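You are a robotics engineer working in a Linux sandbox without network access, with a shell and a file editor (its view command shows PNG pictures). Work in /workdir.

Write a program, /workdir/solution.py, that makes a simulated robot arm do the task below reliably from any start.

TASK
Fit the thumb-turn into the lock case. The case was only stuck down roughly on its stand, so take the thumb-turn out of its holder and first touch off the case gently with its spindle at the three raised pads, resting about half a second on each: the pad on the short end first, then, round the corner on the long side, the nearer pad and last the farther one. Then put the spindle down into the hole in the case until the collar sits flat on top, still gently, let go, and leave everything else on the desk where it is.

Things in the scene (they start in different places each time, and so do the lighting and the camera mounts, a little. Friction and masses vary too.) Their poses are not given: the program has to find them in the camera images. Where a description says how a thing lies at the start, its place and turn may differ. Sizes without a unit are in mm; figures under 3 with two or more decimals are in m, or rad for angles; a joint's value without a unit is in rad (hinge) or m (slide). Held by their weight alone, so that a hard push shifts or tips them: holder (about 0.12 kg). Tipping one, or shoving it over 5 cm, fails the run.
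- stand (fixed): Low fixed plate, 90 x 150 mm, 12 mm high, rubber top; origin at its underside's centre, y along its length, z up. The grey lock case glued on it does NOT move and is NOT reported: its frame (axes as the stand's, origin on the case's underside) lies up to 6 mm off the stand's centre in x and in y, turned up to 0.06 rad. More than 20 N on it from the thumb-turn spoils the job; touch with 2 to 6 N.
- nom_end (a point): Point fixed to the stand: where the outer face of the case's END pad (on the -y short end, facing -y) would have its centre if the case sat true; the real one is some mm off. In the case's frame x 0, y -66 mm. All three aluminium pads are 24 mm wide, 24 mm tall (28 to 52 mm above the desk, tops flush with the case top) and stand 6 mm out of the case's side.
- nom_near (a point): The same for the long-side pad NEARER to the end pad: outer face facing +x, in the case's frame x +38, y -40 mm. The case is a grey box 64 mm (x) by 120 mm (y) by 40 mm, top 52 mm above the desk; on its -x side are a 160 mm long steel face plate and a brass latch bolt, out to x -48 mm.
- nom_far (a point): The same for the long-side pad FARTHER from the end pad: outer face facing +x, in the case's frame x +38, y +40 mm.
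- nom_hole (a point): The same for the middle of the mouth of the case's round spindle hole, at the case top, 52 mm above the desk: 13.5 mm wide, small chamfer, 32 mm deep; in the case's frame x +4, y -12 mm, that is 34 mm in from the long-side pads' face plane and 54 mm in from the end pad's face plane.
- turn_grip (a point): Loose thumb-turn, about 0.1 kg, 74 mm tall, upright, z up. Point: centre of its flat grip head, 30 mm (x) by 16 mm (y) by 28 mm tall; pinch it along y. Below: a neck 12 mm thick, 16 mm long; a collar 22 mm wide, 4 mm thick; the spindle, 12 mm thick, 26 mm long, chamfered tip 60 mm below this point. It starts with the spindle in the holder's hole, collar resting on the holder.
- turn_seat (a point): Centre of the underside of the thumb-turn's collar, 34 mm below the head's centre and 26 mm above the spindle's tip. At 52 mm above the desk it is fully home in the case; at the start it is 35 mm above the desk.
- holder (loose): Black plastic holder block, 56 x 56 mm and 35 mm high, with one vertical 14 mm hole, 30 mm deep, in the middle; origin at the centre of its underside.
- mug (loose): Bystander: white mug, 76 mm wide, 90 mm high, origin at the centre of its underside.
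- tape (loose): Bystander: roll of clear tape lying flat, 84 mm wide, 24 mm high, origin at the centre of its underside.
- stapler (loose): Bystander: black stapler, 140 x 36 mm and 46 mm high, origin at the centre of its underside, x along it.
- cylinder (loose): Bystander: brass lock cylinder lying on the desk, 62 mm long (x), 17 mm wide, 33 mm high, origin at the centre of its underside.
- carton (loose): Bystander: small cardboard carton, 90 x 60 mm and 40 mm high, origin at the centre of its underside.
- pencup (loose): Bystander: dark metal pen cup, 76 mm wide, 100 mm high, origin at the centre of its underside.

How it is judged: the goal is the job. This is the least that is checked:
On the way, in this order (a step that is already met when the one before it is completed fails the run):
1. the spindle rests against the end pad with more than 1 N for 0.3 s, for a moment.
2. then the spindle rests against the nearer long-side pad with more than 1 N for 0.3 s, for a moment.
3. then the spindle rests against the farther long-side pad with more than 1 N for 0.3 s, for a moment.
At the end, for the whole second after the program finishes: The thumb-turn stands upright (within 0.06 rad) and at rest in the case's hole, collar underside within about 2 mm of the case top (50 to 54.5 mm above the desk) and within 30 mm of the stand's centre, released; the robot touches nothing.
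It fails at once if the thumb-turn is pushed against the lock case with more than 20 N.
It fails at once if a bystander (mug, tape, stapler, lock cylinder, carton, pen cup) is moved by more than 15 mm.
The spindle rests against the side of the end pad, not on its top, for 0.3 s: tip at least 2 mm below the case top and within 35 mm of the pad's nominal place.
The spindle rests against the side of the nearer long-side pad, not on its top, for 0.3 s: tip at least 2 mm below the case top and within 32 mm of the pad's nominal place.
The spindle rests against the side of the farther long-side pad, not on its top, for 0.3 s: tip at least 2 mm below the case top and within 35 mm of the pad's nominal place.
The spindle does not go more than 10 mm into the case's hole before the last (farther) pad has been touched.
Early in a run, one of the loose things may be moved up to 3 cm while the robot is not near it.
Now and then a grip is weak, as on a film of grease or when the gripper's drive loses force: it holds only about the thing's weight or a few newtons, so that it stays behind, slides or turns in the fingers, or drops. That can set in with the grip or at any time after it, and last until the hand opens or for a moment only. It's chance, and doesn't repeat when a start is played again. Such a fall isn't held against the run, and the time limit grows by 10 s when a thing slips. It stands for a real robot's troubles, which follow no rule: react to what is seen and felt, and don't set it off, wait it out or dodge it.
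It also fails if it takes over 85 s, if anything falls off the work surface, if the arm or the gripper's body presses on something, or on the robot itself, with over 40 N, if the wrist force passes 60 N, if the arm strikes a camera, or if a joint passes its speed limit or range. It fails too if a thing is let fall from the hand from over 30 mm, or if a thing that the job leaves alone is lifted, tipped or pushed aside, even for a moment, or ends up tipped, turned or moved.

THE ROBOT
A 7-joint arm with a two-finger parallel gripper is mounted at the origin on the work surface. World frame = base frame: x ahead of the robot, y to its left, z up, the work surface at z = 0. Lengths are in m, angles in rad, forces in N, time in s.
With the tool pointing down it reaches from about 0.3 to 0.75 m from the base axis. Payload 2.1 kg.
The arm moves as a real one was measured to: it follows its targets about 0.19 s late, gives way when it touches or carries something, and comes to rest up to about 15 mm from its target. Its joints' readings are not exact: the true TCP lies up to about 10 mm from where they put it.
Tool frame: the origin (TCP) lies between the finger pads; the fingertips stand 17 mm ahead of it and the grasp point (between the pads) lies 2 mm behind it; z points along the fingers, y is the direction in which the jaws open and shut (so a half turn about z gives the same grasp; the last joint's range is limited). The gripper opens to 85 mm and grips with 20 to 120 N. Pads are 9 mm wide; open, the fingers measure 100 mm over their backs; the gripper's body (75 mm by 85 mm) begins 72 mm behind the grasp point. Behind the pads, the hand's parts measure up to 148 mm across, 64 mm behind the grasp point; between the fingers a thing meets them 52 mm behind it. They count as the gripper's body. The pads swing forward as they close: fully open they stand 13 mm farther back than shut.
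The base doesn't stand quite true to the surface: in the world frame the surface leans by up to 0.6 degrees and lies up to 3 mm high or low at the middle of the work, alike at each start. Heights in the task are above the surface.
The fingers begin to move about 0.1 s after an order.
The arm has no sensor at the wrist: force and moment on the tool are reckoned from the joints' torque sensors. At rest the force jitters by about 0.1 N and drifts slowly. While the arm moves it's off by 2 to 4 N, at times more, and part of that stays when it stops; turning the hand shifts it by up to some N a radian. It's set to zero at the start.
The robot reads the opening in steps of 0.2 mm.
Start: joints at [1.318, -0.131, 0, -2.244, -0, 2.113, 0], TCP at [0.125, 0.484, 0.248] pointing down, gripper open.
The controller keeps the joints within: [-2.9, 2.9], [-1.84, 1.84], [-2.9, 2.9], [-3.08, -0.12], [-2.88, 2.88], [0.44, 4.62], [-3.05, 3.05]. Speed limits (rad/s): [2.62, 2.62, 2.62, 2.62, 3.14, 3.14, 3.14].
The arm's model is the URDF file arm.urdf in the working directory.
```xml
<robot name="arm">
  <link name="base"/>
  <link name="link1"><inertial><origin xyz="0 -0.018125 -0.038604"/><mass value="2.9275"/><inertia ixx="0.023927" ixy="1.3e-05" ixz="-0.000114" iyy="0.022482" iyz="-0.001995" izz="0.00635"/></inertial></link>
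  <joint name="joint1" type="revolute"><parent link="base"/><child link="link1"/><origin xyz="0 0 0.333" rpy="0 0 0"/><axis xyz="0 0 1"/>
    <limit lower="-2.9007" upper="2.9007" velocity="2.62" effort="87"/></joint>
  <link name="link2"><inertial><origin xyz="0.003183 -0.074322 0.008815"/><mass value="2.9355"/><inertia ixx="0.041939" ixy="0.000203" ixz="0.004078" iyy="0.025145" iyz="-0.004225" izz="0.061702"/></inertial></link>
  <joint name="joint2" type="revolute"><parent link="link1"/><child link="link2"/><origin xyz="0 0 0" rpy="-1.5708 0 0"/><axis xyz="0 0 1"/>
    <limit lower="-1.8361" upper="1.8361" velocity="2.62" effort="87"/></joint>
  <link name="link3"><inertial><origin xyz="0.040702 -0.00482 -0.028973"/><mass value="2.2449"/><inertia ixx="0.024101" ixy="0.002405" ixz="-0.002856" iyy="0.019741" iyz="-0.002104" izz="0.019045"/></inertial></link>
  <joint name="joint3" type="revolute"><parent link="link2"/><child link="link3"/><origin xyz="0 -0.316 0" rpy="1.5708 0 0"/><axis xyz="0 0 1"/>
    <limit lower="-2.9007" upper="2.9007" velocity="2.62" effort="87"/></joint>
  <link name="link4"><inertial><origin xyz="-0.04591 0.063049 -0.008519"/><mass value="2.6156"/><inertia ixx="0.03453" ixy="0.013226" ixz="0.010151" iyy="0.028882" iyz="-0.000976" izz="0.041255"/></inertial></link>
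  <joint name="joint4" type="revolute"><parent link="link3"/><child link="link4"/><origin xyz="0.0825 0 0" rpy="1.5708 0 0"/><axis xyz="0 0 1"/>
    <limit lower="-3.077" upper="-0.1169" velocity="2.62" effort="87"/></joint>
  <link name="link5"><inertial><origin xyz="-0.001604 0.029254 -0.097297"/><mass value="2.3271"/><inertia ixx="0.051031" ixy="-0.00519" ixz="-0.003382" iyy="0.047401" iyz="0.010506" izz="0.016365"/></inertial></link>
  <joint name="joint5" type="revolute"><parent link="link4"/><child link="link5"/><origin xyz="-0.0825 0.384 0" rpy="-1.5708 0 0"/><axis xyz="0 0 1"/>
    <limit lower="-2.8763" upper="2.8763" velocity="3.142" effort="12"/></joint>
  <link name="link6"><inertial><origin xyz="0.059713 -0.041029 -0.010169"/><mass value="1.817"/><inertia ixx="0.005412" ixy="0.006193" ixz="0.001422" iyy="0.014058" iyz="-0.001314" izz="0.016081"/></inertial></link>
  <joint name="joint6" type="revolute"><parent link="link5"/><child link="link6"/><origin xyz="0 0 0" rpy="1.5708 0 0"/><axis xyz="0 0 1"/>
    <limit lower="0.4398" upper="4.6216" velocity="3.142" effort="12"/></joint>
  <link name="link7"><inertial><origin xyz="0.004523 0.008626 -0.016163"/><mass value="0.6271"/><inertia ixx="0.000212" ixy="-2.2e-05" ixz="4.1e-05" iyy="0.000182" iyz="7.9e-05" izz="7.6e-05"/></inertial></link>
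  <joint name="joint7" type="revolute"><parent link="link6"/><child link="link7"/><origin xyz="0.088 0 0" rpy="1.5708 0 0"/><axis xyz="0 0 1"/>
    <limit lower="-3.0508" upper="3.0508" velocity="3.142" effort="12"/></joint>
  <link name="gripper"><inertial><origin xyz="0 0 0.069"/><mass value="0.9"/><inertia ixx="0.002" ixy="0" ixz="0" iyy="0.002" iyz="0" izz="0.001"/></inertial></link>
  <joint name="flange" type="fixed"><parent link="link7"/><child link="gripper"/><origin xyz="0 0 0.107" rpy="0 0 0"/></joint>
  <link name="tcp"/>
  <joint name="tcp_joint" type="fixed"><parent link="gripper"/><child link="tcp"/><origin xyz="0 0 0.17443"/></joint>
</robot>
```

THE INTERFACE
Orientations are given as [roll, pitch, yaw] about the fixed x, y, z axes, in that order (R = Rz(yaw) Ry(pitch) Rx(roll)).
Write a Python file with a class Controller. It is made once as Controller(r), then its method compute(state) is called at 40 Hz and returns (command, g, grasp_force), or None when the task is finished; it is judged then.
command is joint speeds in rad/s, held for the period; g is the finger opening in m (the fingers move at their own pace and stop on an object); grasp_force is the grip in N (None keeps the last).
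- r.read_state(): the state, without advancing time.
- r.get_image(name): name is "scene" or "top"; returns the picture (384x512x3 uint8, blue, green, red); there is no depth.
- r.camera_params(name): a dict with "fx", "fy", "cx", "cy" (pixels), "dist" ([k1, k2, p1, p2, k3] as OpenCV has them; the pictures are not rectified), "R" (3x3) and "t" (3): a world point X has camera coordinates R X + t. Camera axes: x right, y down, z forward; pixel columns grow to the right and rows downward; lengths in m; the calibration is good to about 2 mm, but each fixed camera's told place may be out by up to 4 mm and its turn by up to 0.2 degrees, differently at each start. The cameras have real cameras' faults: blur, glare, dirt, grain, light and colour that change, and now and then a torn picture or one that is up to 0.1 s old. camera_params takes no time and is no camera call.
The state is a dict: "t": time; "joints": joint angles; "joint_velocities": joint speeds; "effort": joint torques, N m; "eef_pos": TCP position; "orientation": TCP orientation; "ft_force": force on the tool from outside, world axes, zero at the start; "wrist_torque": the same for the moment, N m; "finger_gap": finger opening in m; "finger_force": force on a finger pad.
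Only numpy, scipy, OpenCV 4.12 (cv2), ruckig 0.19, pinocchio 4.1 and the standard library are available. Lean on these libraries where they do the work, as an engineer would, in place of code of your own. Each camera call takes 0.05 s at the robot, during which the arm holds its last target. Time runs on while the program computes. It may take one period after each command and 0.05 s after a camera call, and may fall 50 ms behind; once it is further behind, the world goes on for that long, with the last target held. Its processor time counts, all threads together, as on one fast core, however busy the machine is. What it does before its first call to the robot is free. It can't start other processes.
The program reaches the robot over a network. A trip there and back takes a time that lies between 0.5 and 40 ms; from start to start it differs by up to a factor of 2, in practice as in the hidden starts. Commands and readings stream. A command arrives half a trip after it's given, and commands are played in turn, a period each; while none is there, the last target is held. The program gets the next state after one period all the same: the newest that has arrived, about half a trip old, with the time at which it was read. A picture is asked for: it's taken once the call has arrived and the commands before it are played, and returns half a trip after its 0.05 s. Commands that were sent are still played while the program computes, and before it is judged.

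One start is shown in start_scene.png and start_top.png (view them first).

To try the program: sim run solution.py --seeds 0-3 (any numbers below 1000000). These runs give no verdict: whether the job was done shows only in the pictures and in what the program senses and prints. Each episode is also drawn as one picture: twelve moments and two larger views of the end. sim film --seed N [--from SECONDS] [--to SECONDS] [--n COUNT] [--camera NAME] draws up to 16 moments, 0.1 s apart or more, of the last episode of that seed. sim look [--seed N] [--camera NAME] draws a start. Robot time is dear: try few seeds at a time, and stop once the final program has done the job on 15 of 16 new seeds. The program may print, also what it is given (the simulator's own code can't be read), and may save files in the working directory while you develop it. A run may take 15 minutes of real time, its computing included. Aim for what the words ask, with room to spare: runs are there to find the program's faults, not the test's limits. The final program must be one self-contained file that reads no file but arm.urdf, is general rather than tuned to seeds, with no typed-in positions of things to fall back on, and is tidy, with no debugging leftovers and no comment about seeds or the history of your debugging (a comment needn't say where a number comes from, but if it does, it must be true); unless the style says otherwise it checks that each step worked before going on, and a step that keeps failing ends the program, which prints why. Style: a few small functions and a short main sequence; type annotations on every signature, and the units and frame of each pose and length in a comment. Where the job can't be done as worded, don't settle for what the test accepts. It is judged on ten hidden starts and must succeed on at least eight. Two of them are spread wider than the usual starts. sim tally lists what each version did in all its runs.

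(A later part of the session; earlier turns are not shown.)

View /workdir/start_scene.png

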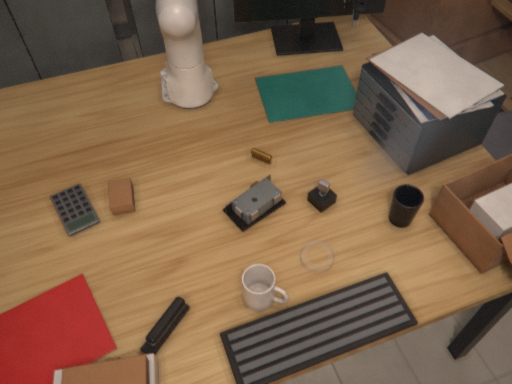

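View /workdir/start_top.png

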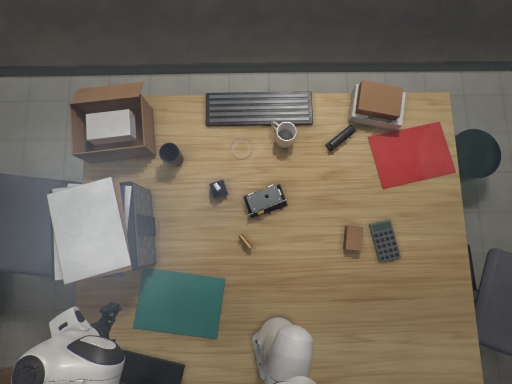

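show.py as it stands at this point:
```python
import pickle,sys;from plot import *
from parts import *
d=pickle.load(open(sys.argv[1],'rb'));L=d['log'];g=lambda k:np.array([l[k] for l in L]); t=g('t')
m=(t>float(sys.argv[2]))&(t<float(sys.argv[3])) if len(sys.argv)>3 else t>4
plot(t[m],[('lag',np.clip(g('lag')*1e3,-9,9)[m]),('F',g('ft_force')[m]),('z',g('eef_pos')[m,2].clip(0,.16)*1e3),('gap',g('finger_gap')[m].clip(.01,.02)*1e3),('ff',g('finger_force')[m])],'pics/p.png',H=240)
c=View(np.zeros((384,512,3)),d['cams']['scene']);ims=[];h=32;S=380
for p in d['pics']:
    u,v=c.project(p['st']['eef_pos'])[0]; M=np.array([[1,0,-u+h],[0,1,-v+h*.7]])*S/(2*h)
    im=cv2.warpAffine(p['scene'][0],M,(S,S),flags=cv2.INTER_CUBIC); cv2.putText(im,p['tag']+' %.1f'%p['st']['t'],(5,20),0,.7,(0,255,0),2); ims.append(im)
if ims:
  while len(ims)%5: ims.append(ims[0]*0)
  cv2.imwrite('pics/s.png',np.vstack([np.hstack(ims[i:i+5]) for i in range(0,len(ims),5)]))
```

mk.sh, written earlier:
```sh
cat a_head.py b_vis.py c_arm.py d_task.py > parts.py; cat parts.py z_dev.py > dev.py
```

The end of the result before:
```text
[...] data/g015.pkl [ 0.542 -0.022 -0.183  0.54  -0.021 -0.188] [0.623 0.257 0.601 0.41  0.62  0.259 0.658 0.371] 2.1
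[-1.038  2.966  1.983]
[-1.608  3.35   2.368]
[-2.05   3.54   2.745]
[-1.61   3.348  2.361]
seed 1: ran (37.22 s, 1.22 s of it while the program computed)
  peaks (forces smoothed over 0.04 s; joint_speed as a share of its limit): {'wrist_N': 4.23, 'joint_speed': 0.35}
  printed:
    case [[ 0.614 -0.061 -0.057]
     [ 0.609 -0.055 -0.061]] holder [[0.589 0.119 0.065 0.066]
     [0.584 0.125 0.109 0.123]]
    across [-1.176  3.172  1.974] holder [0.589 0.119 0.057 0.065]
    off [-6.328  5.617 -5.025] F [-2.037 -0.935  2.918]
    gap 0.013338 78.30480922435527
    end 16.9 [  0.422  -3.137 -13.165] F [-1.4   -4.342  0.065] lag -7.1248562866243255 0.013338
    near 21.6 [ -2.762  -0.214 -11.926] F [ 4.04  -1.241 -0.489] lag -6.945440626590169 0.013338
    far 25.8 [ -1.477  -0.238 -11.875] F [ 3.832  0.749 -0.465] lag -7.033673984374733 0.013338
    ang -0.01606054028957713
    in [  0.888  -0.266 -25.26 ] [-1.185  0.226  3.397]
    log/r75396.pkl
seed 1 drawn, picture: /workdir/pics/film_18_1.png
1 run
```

```bash
cd /workdir; python show.py log/r75396.pkl
```

View /workdir/pics/s.png

View /workdir/pics/p.png

View /workdir/pics/film_18_1.png

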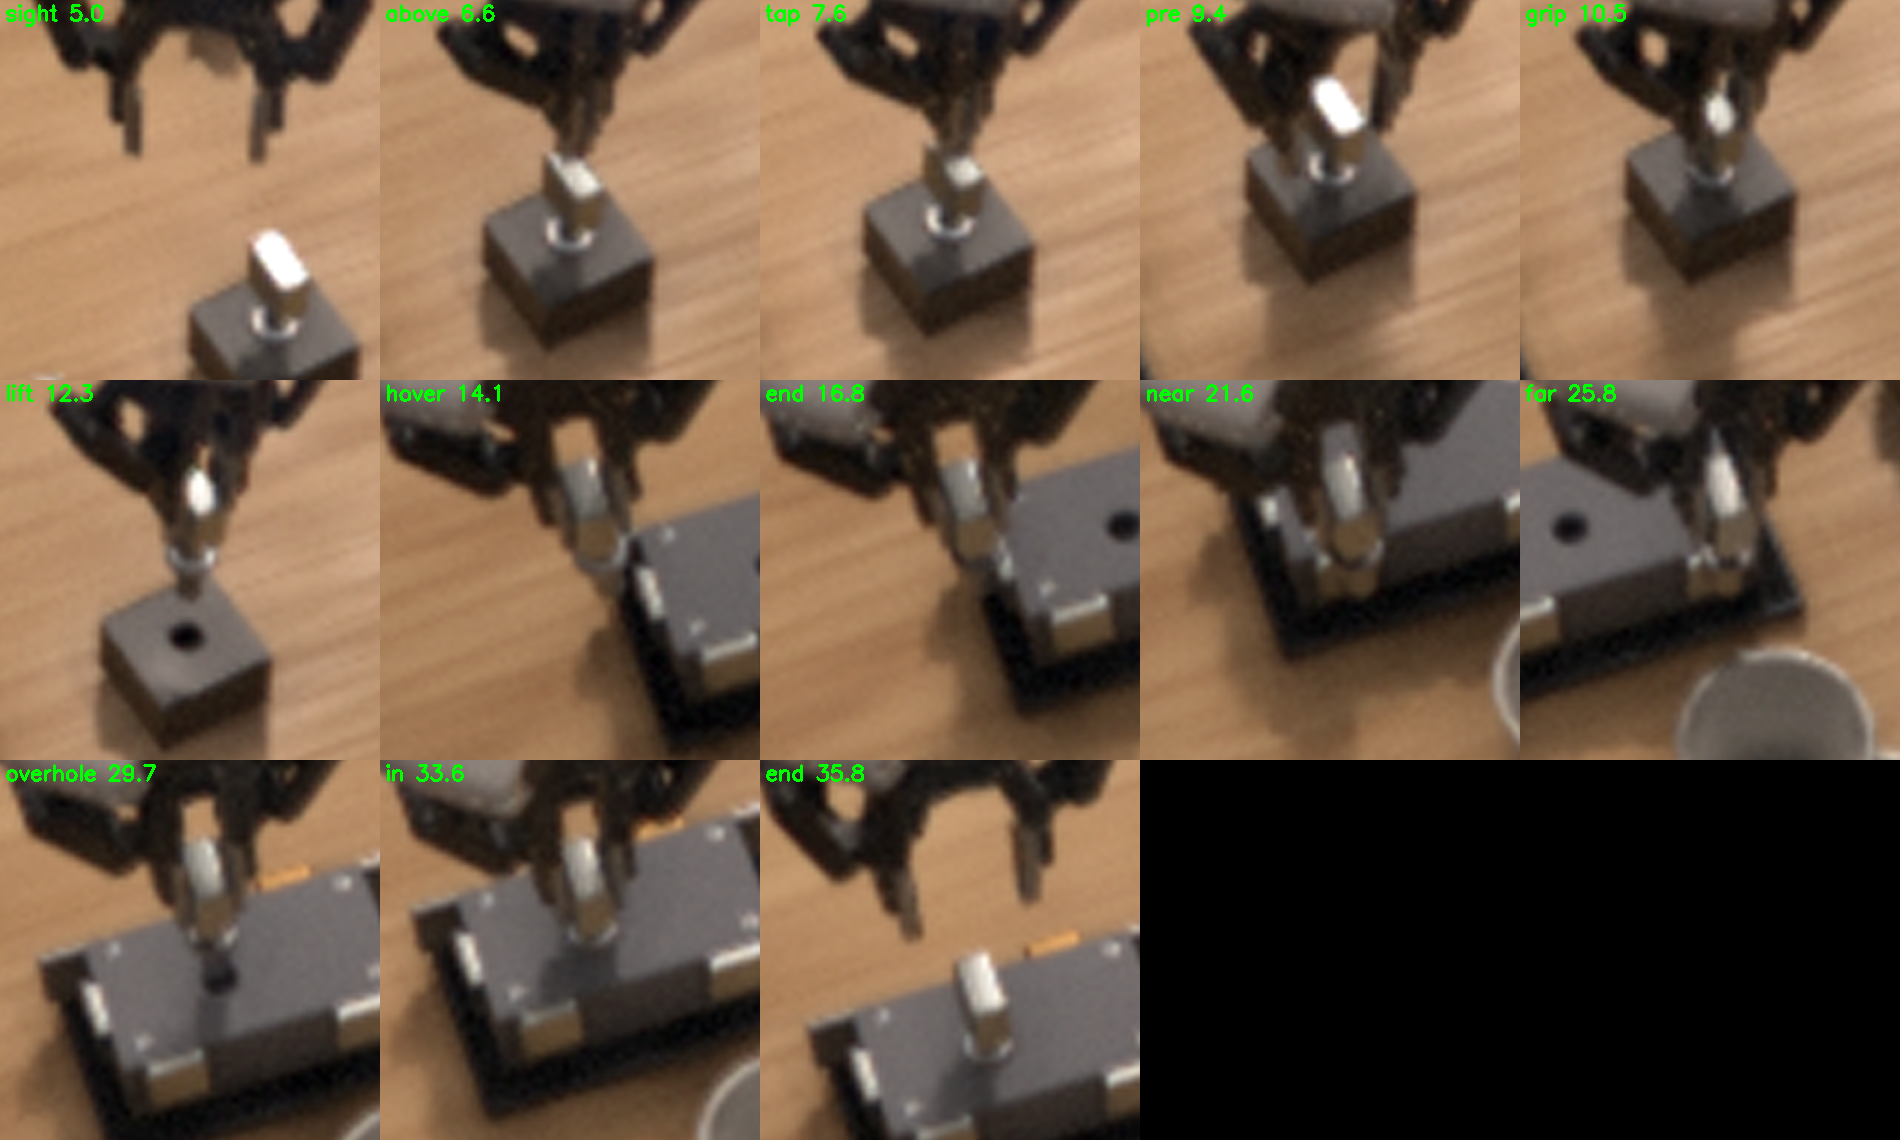

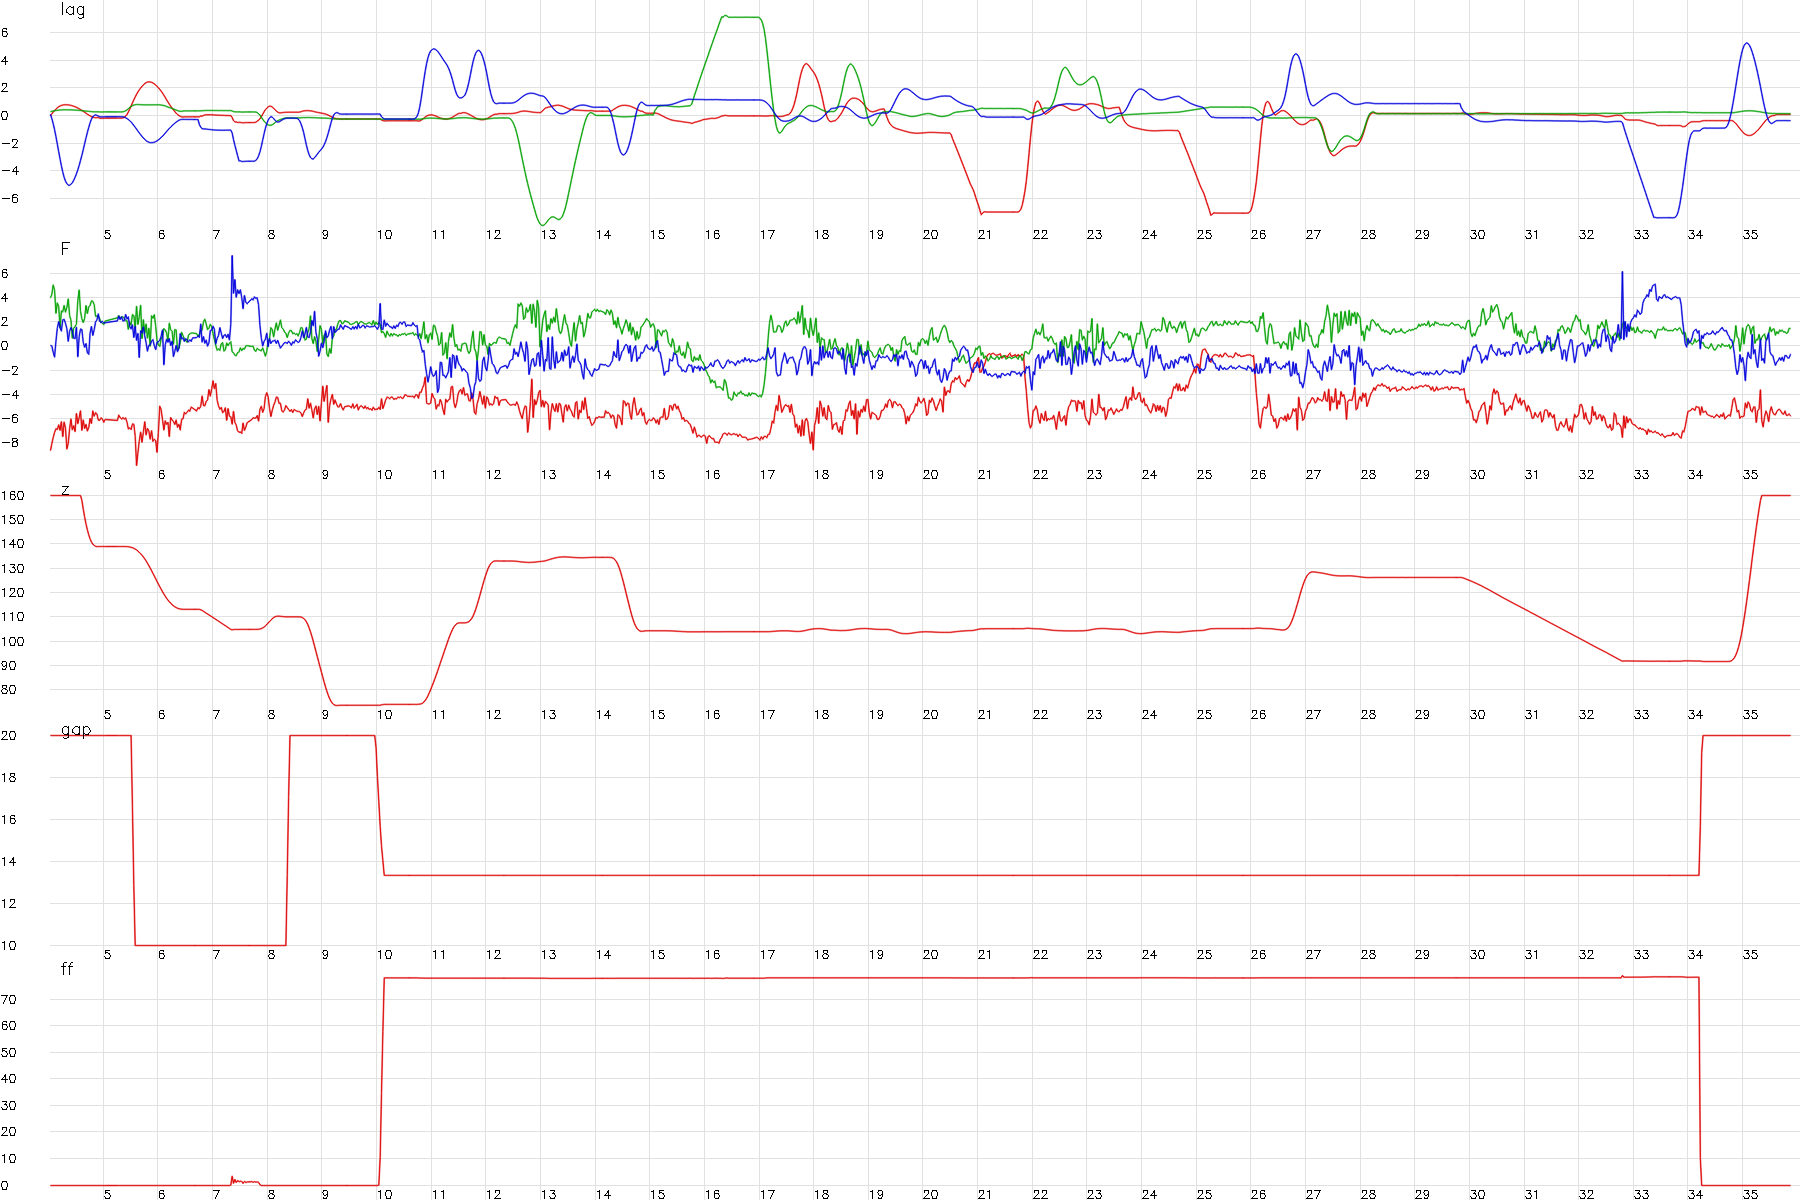

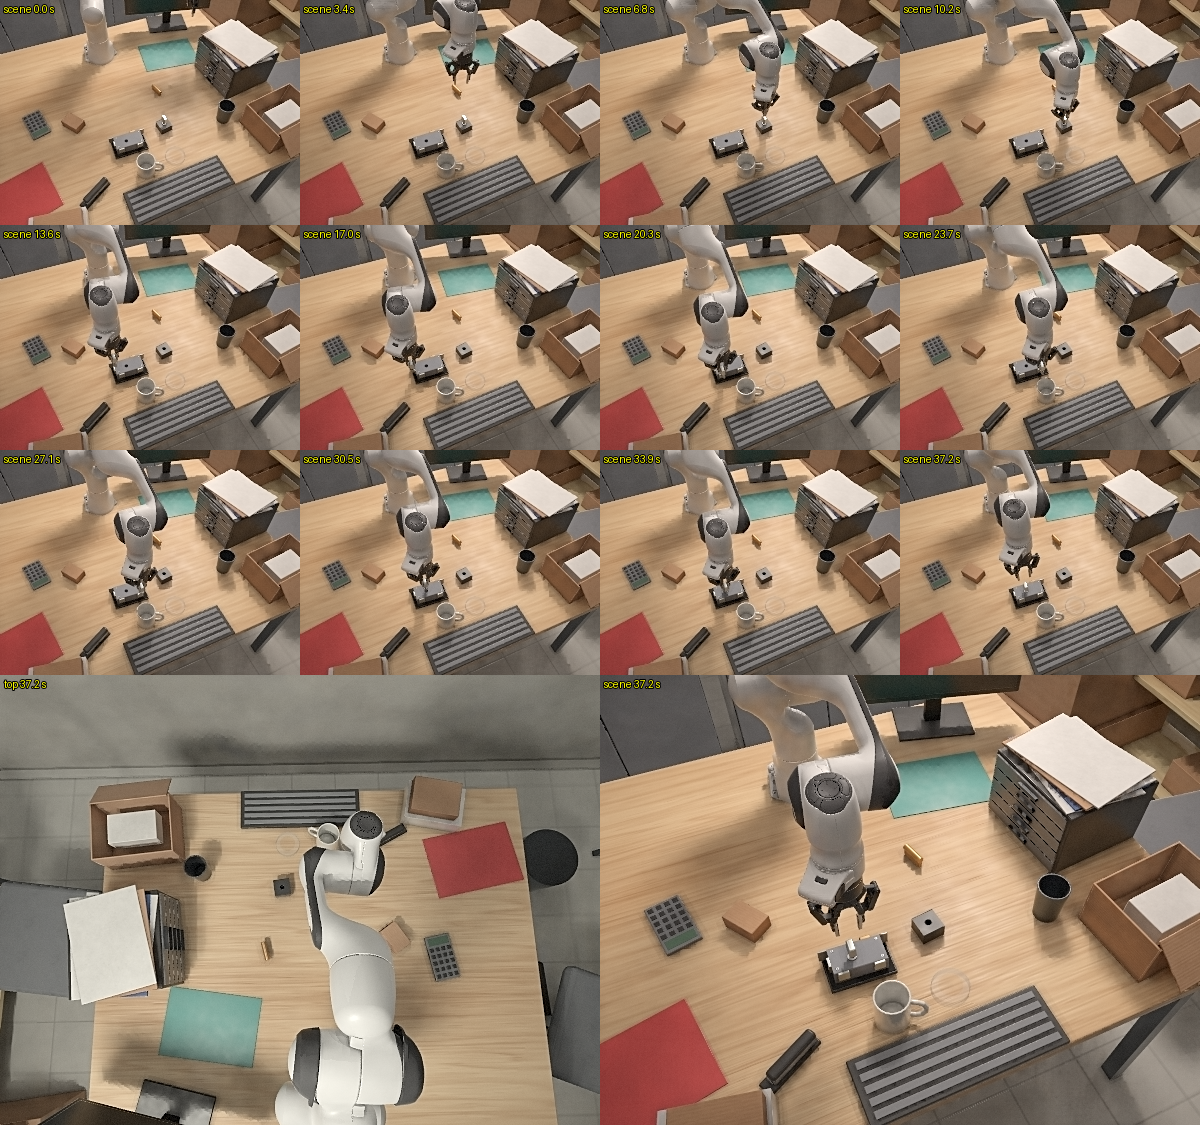

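```bash
cd /workdir; sed -i 's/^DELAY = 4 /DELAY = 5 /' c_arm.py; sh mk.sh; sim run dev.py --seeds 5-12 | grep -v -e '^     \[' -e ' case '
```

```text
seed 5: ran (36.58 s, 1.27 s of it while the program computed)
  peaks (forces smoothed over 0.04 s; joint_speed as a share of its limit): {'wrist_N': 5.47, 'joint_speed': 0.3}
  printed:
    across [-3.972 -2.877  2.112] holder [ 0.409  0.24  -0.109  1.308]
    off [-10.007   0.494  -4.645] F [-2.257 -1.336  3.157]
    gap 0.013338 78.28636751405924
    end 17.2 [ -0.083  -3.746 -12.31 ] F [ 0.369 -5.234  1.513] lag -7.409119171276054 0.013338
    near 21.7 [ 0.337  0.164 -9.684] F [ 5.537 -0.345  0.005] lag -7.386193332642546 0.013338
    far 25.8 [  0.942   0.071 -10.467] F [ 4.105 -0.061 -1.227] lag -7.4813806077644704 0.013338
    ang -0.007574436291113343
    in [  1.3     0.53  -25.396] [-1.97  -0.592  5.691]
    log/r62550.pkl
seed 6: ran (7.7 s, 1.22 s of it while the program computed)
  peaks (forces smoothed over 0.04 s; joint_speed as a share of its limit): {'wrist_N': 0.97, 'joint_speed': 0.48}
  printed:
    stopped: the fingers are not to be seen (likeness 0.37)
    log/r44051.pkl
seed 7: ran (38.66 s, 1.0 s of it while the program computed)
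  peaks (forces smoothed over 0.04 s; joint_speed as a share of its limit): {'wrist_N': 6.21, 'joint_speed': 0.31}
  printed:
    across [-4.712  2.097  4.541] holder [ 0.603  0.273 -0.162  1.369]
    off [-11.687   6.667  -4.808] F [-0.122 -0.766  2.594]
    gap 0.013338 78.27380560853044
    end 19.1 [  0.044  -1.092 -11.732] F [-1.056 -5.443 -0.407] lag -7.451956776499937 0.013338
    near 24.1 [-5.284 -0.449 -9.54 ] F [ 2.848 -0.002 -3.441] lag -7.41675240679584 0.013338
    far 28.6 [-3.99  -0.344 -9.307] F [ 2.833 -0.66  -0.013] lag -7.4637085482042735 0.013338
    ang -0.016149276252172336
    in [  1.415  -0.192 -25.037] [-2.185  0.846  5.434]
    log/r61814.pkl
seed 8: ran (39.6 s, 2.37 s of it while the program computed)
  peaks (forces smoothed over 0.04 s; joint_speed as a share of its limit): {'wrist_N': 5.03, 'joint_speed': 0.49}
  printed:
    across [ 1.474 -1.244 -1.868] holder [ 0.469  0.187 -0.357  1.263]
    off [-0.957  0.108 -4.688] F [-1.261 -1.69   3.812]
    gap 0.013338 78.28863563849168
    end 18.1 [  0.608  -1.307 -12.165] F [-0.383 -3.42  -1.67 ] lag -7.58296595577405 0.014976
    near 24.2 [-14.175  -0.534 -10.71 ] F [ 2.452  0.526 -0.466] lag -7.25007709761221 0.012636
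    far 29.5 [-13.414  -0.394 -10.128] F [ 2.01   0.056 -0.84 ] lag -7.400318434287197 0.012636
    ang -0.009495966454142591
    in [ -0.253  -0.301 -10.038] [-1.336 -1.211  4.918]
    log/r32249.pkl
seed 9: ran (39.01 s, 1.76 s of it while the program computed)
  peaks (forces smoothed over 0.04 s; joint_speed as a share of its limit): {'wrist_N': 4.59, 'joint_speed': 0.48}
  printed:
    across [-4.322  3.087  4.897] holder [ 0.485  0.188 -0.56   0.839]
    off [-12.278   7.196  -4.715] F [-1.414 -0.936  3.739]
    gap 0.013338 78.22425511422352
    end 17.6 [  0.561  -0.043 -12.608] F [-0.221 -4.58  -1.808] lag -7.281269400840795 0.013338
    near 22.9 [ -4.307  -0.599 -12.401] F [ 3.605 -0.591 -0.625] lag -7.3606261932713055 0.013338
    far 27.6 [ -3.206  -0.436 -11.961] F [2.22  0.962 0.55 ] lag -7.238736132044786 0.013338
    ang -0.013732377402508872
    in [  1.012  -0.256 -24.813] [-0.267  0.182  3.292]
    log/r72738.pkl
seed 10: ran (40.0 s, 2.24 s of it while the program computed)
  peaks (forces smoothed over 0.04 s; joint_speed as a share of its limit): {'wrist_N': 4.25, 'joint_speed': 0.34}
  printed:
    across [-1.113  3.245  2.301] holder [ 0.532  0.258  0.154 -0.132]
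    off [-6.741  6.254 -4.668] F [-0.272 -0.327  4.709]
    gap 0.013338 78.17026416623696
    end 19.3 [  0.239  -5.786 -13.255] F [-1.251 -4.205  0.078] lag -7.358989502552761 0.012636
    near 24.2 [ -4.28   -0.334 -12.26 ] F [ 4.483  0.216 -1.718] lag -7.407913000866159 0.012636
    far 29.0 [ -3.399  -0.081 -12.231] F [ 3.512  1.474 -0.656] lag -7.121338871327397 0.012636
    ang -0.010985813820887515
    in [  0.656   0.007 -20.333] [-0.301  0.122  4.478]
    log/r34926.pkl
seed 11: ran (38.74 s, 0.98 s of it while the program computed)
  peaks (forces smoothed over 0.04 s; joint_speed as a share of its limit): {'wrist_N': 4.97, 'joint_speed': 0.43}
  printed:
    across [-7.353 -4.467  4.117] holder [ 0.408  0.236 -0.65   1.067]
    off [-14.912  -0.089  -4.632] F [-1.647 -0.184  3.539]
    gap 0.013338 78.1782685412918
    end 17.4 [  0.498  -1.32  -12.806] F [-0.776 -3.229 -1.961] lag -7.580003093070864 0.013338
    near 22.7 [ -4.326  -0.484 -12.239] F [ 3.308 -0.413 -1.44 ] lag -7.1950080636351315 0.013338
    far 27.4 [ -2.832  -0.343 -11.871] F [ 3.815 -0.076 -2.849] lag -7.1572278733220145 0.013338
    ang -0.01863806405745688
    in [  1.229  -0.154 -24.989] [-1.216  1.832  3.141]
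    log/r78120.pkl
seed 12: ran (37.43 s, 1.18 s of it while the program computed)
  peaks (forces smoothed over 0.04 s; joint_speed as a share of its limit): {'wrist_N': 4.36, 'joint_speed': 0.35}
  printed:
    across [ 0.464 -0.155 -0.42 ] holder [0.599 0.325 0.005 0.127]
    off [-2.739  2.024 -4.766] F [-1.942 -1.633  3.395]
    gap 0.013338 78.2081334165025
    end 18.6 [  0.052  -1.171 -12.427] F [-1.167 -3.905  1.098] lag -7.491782936198219 0.012402
    near 23.5 [ -3.328   0.184 -10.711] F [ 2.395 -1.632 -0.835] lag -7.347579415882153 0.012402
    far 27.9 [ -3.393   0.192 -11.404] F [ 3.14   1.752 -2.028] lag -7.328072327734548 0.012402
    ang 0.0008019466212601531
    in [  0.988   0.322 -19.19 ] [-1.262 -0.98   4.024]
    log/r50885.pkl
seed 5 drawn, picture: /workdir/pics/film_26_5.png
seed 6 drawn, picture: /workdir/pics/film_26_6.png
seed 7 drawn, picture: /workdir/pics/film_26_7.png
seed 8 drawn, picture: /workdir/pics/film_26_8.png
seed 9 drawn, picture: /workdir/pics/film_26_9.png
seed 10 drawn, picture: /workdir/pics/film_26_10.png
seed 11 drawn, picture: /workdir/pics/film_26_11.png
seed 12 drawn, picture: /workdir/pics/film_26_12.png
8 run
```

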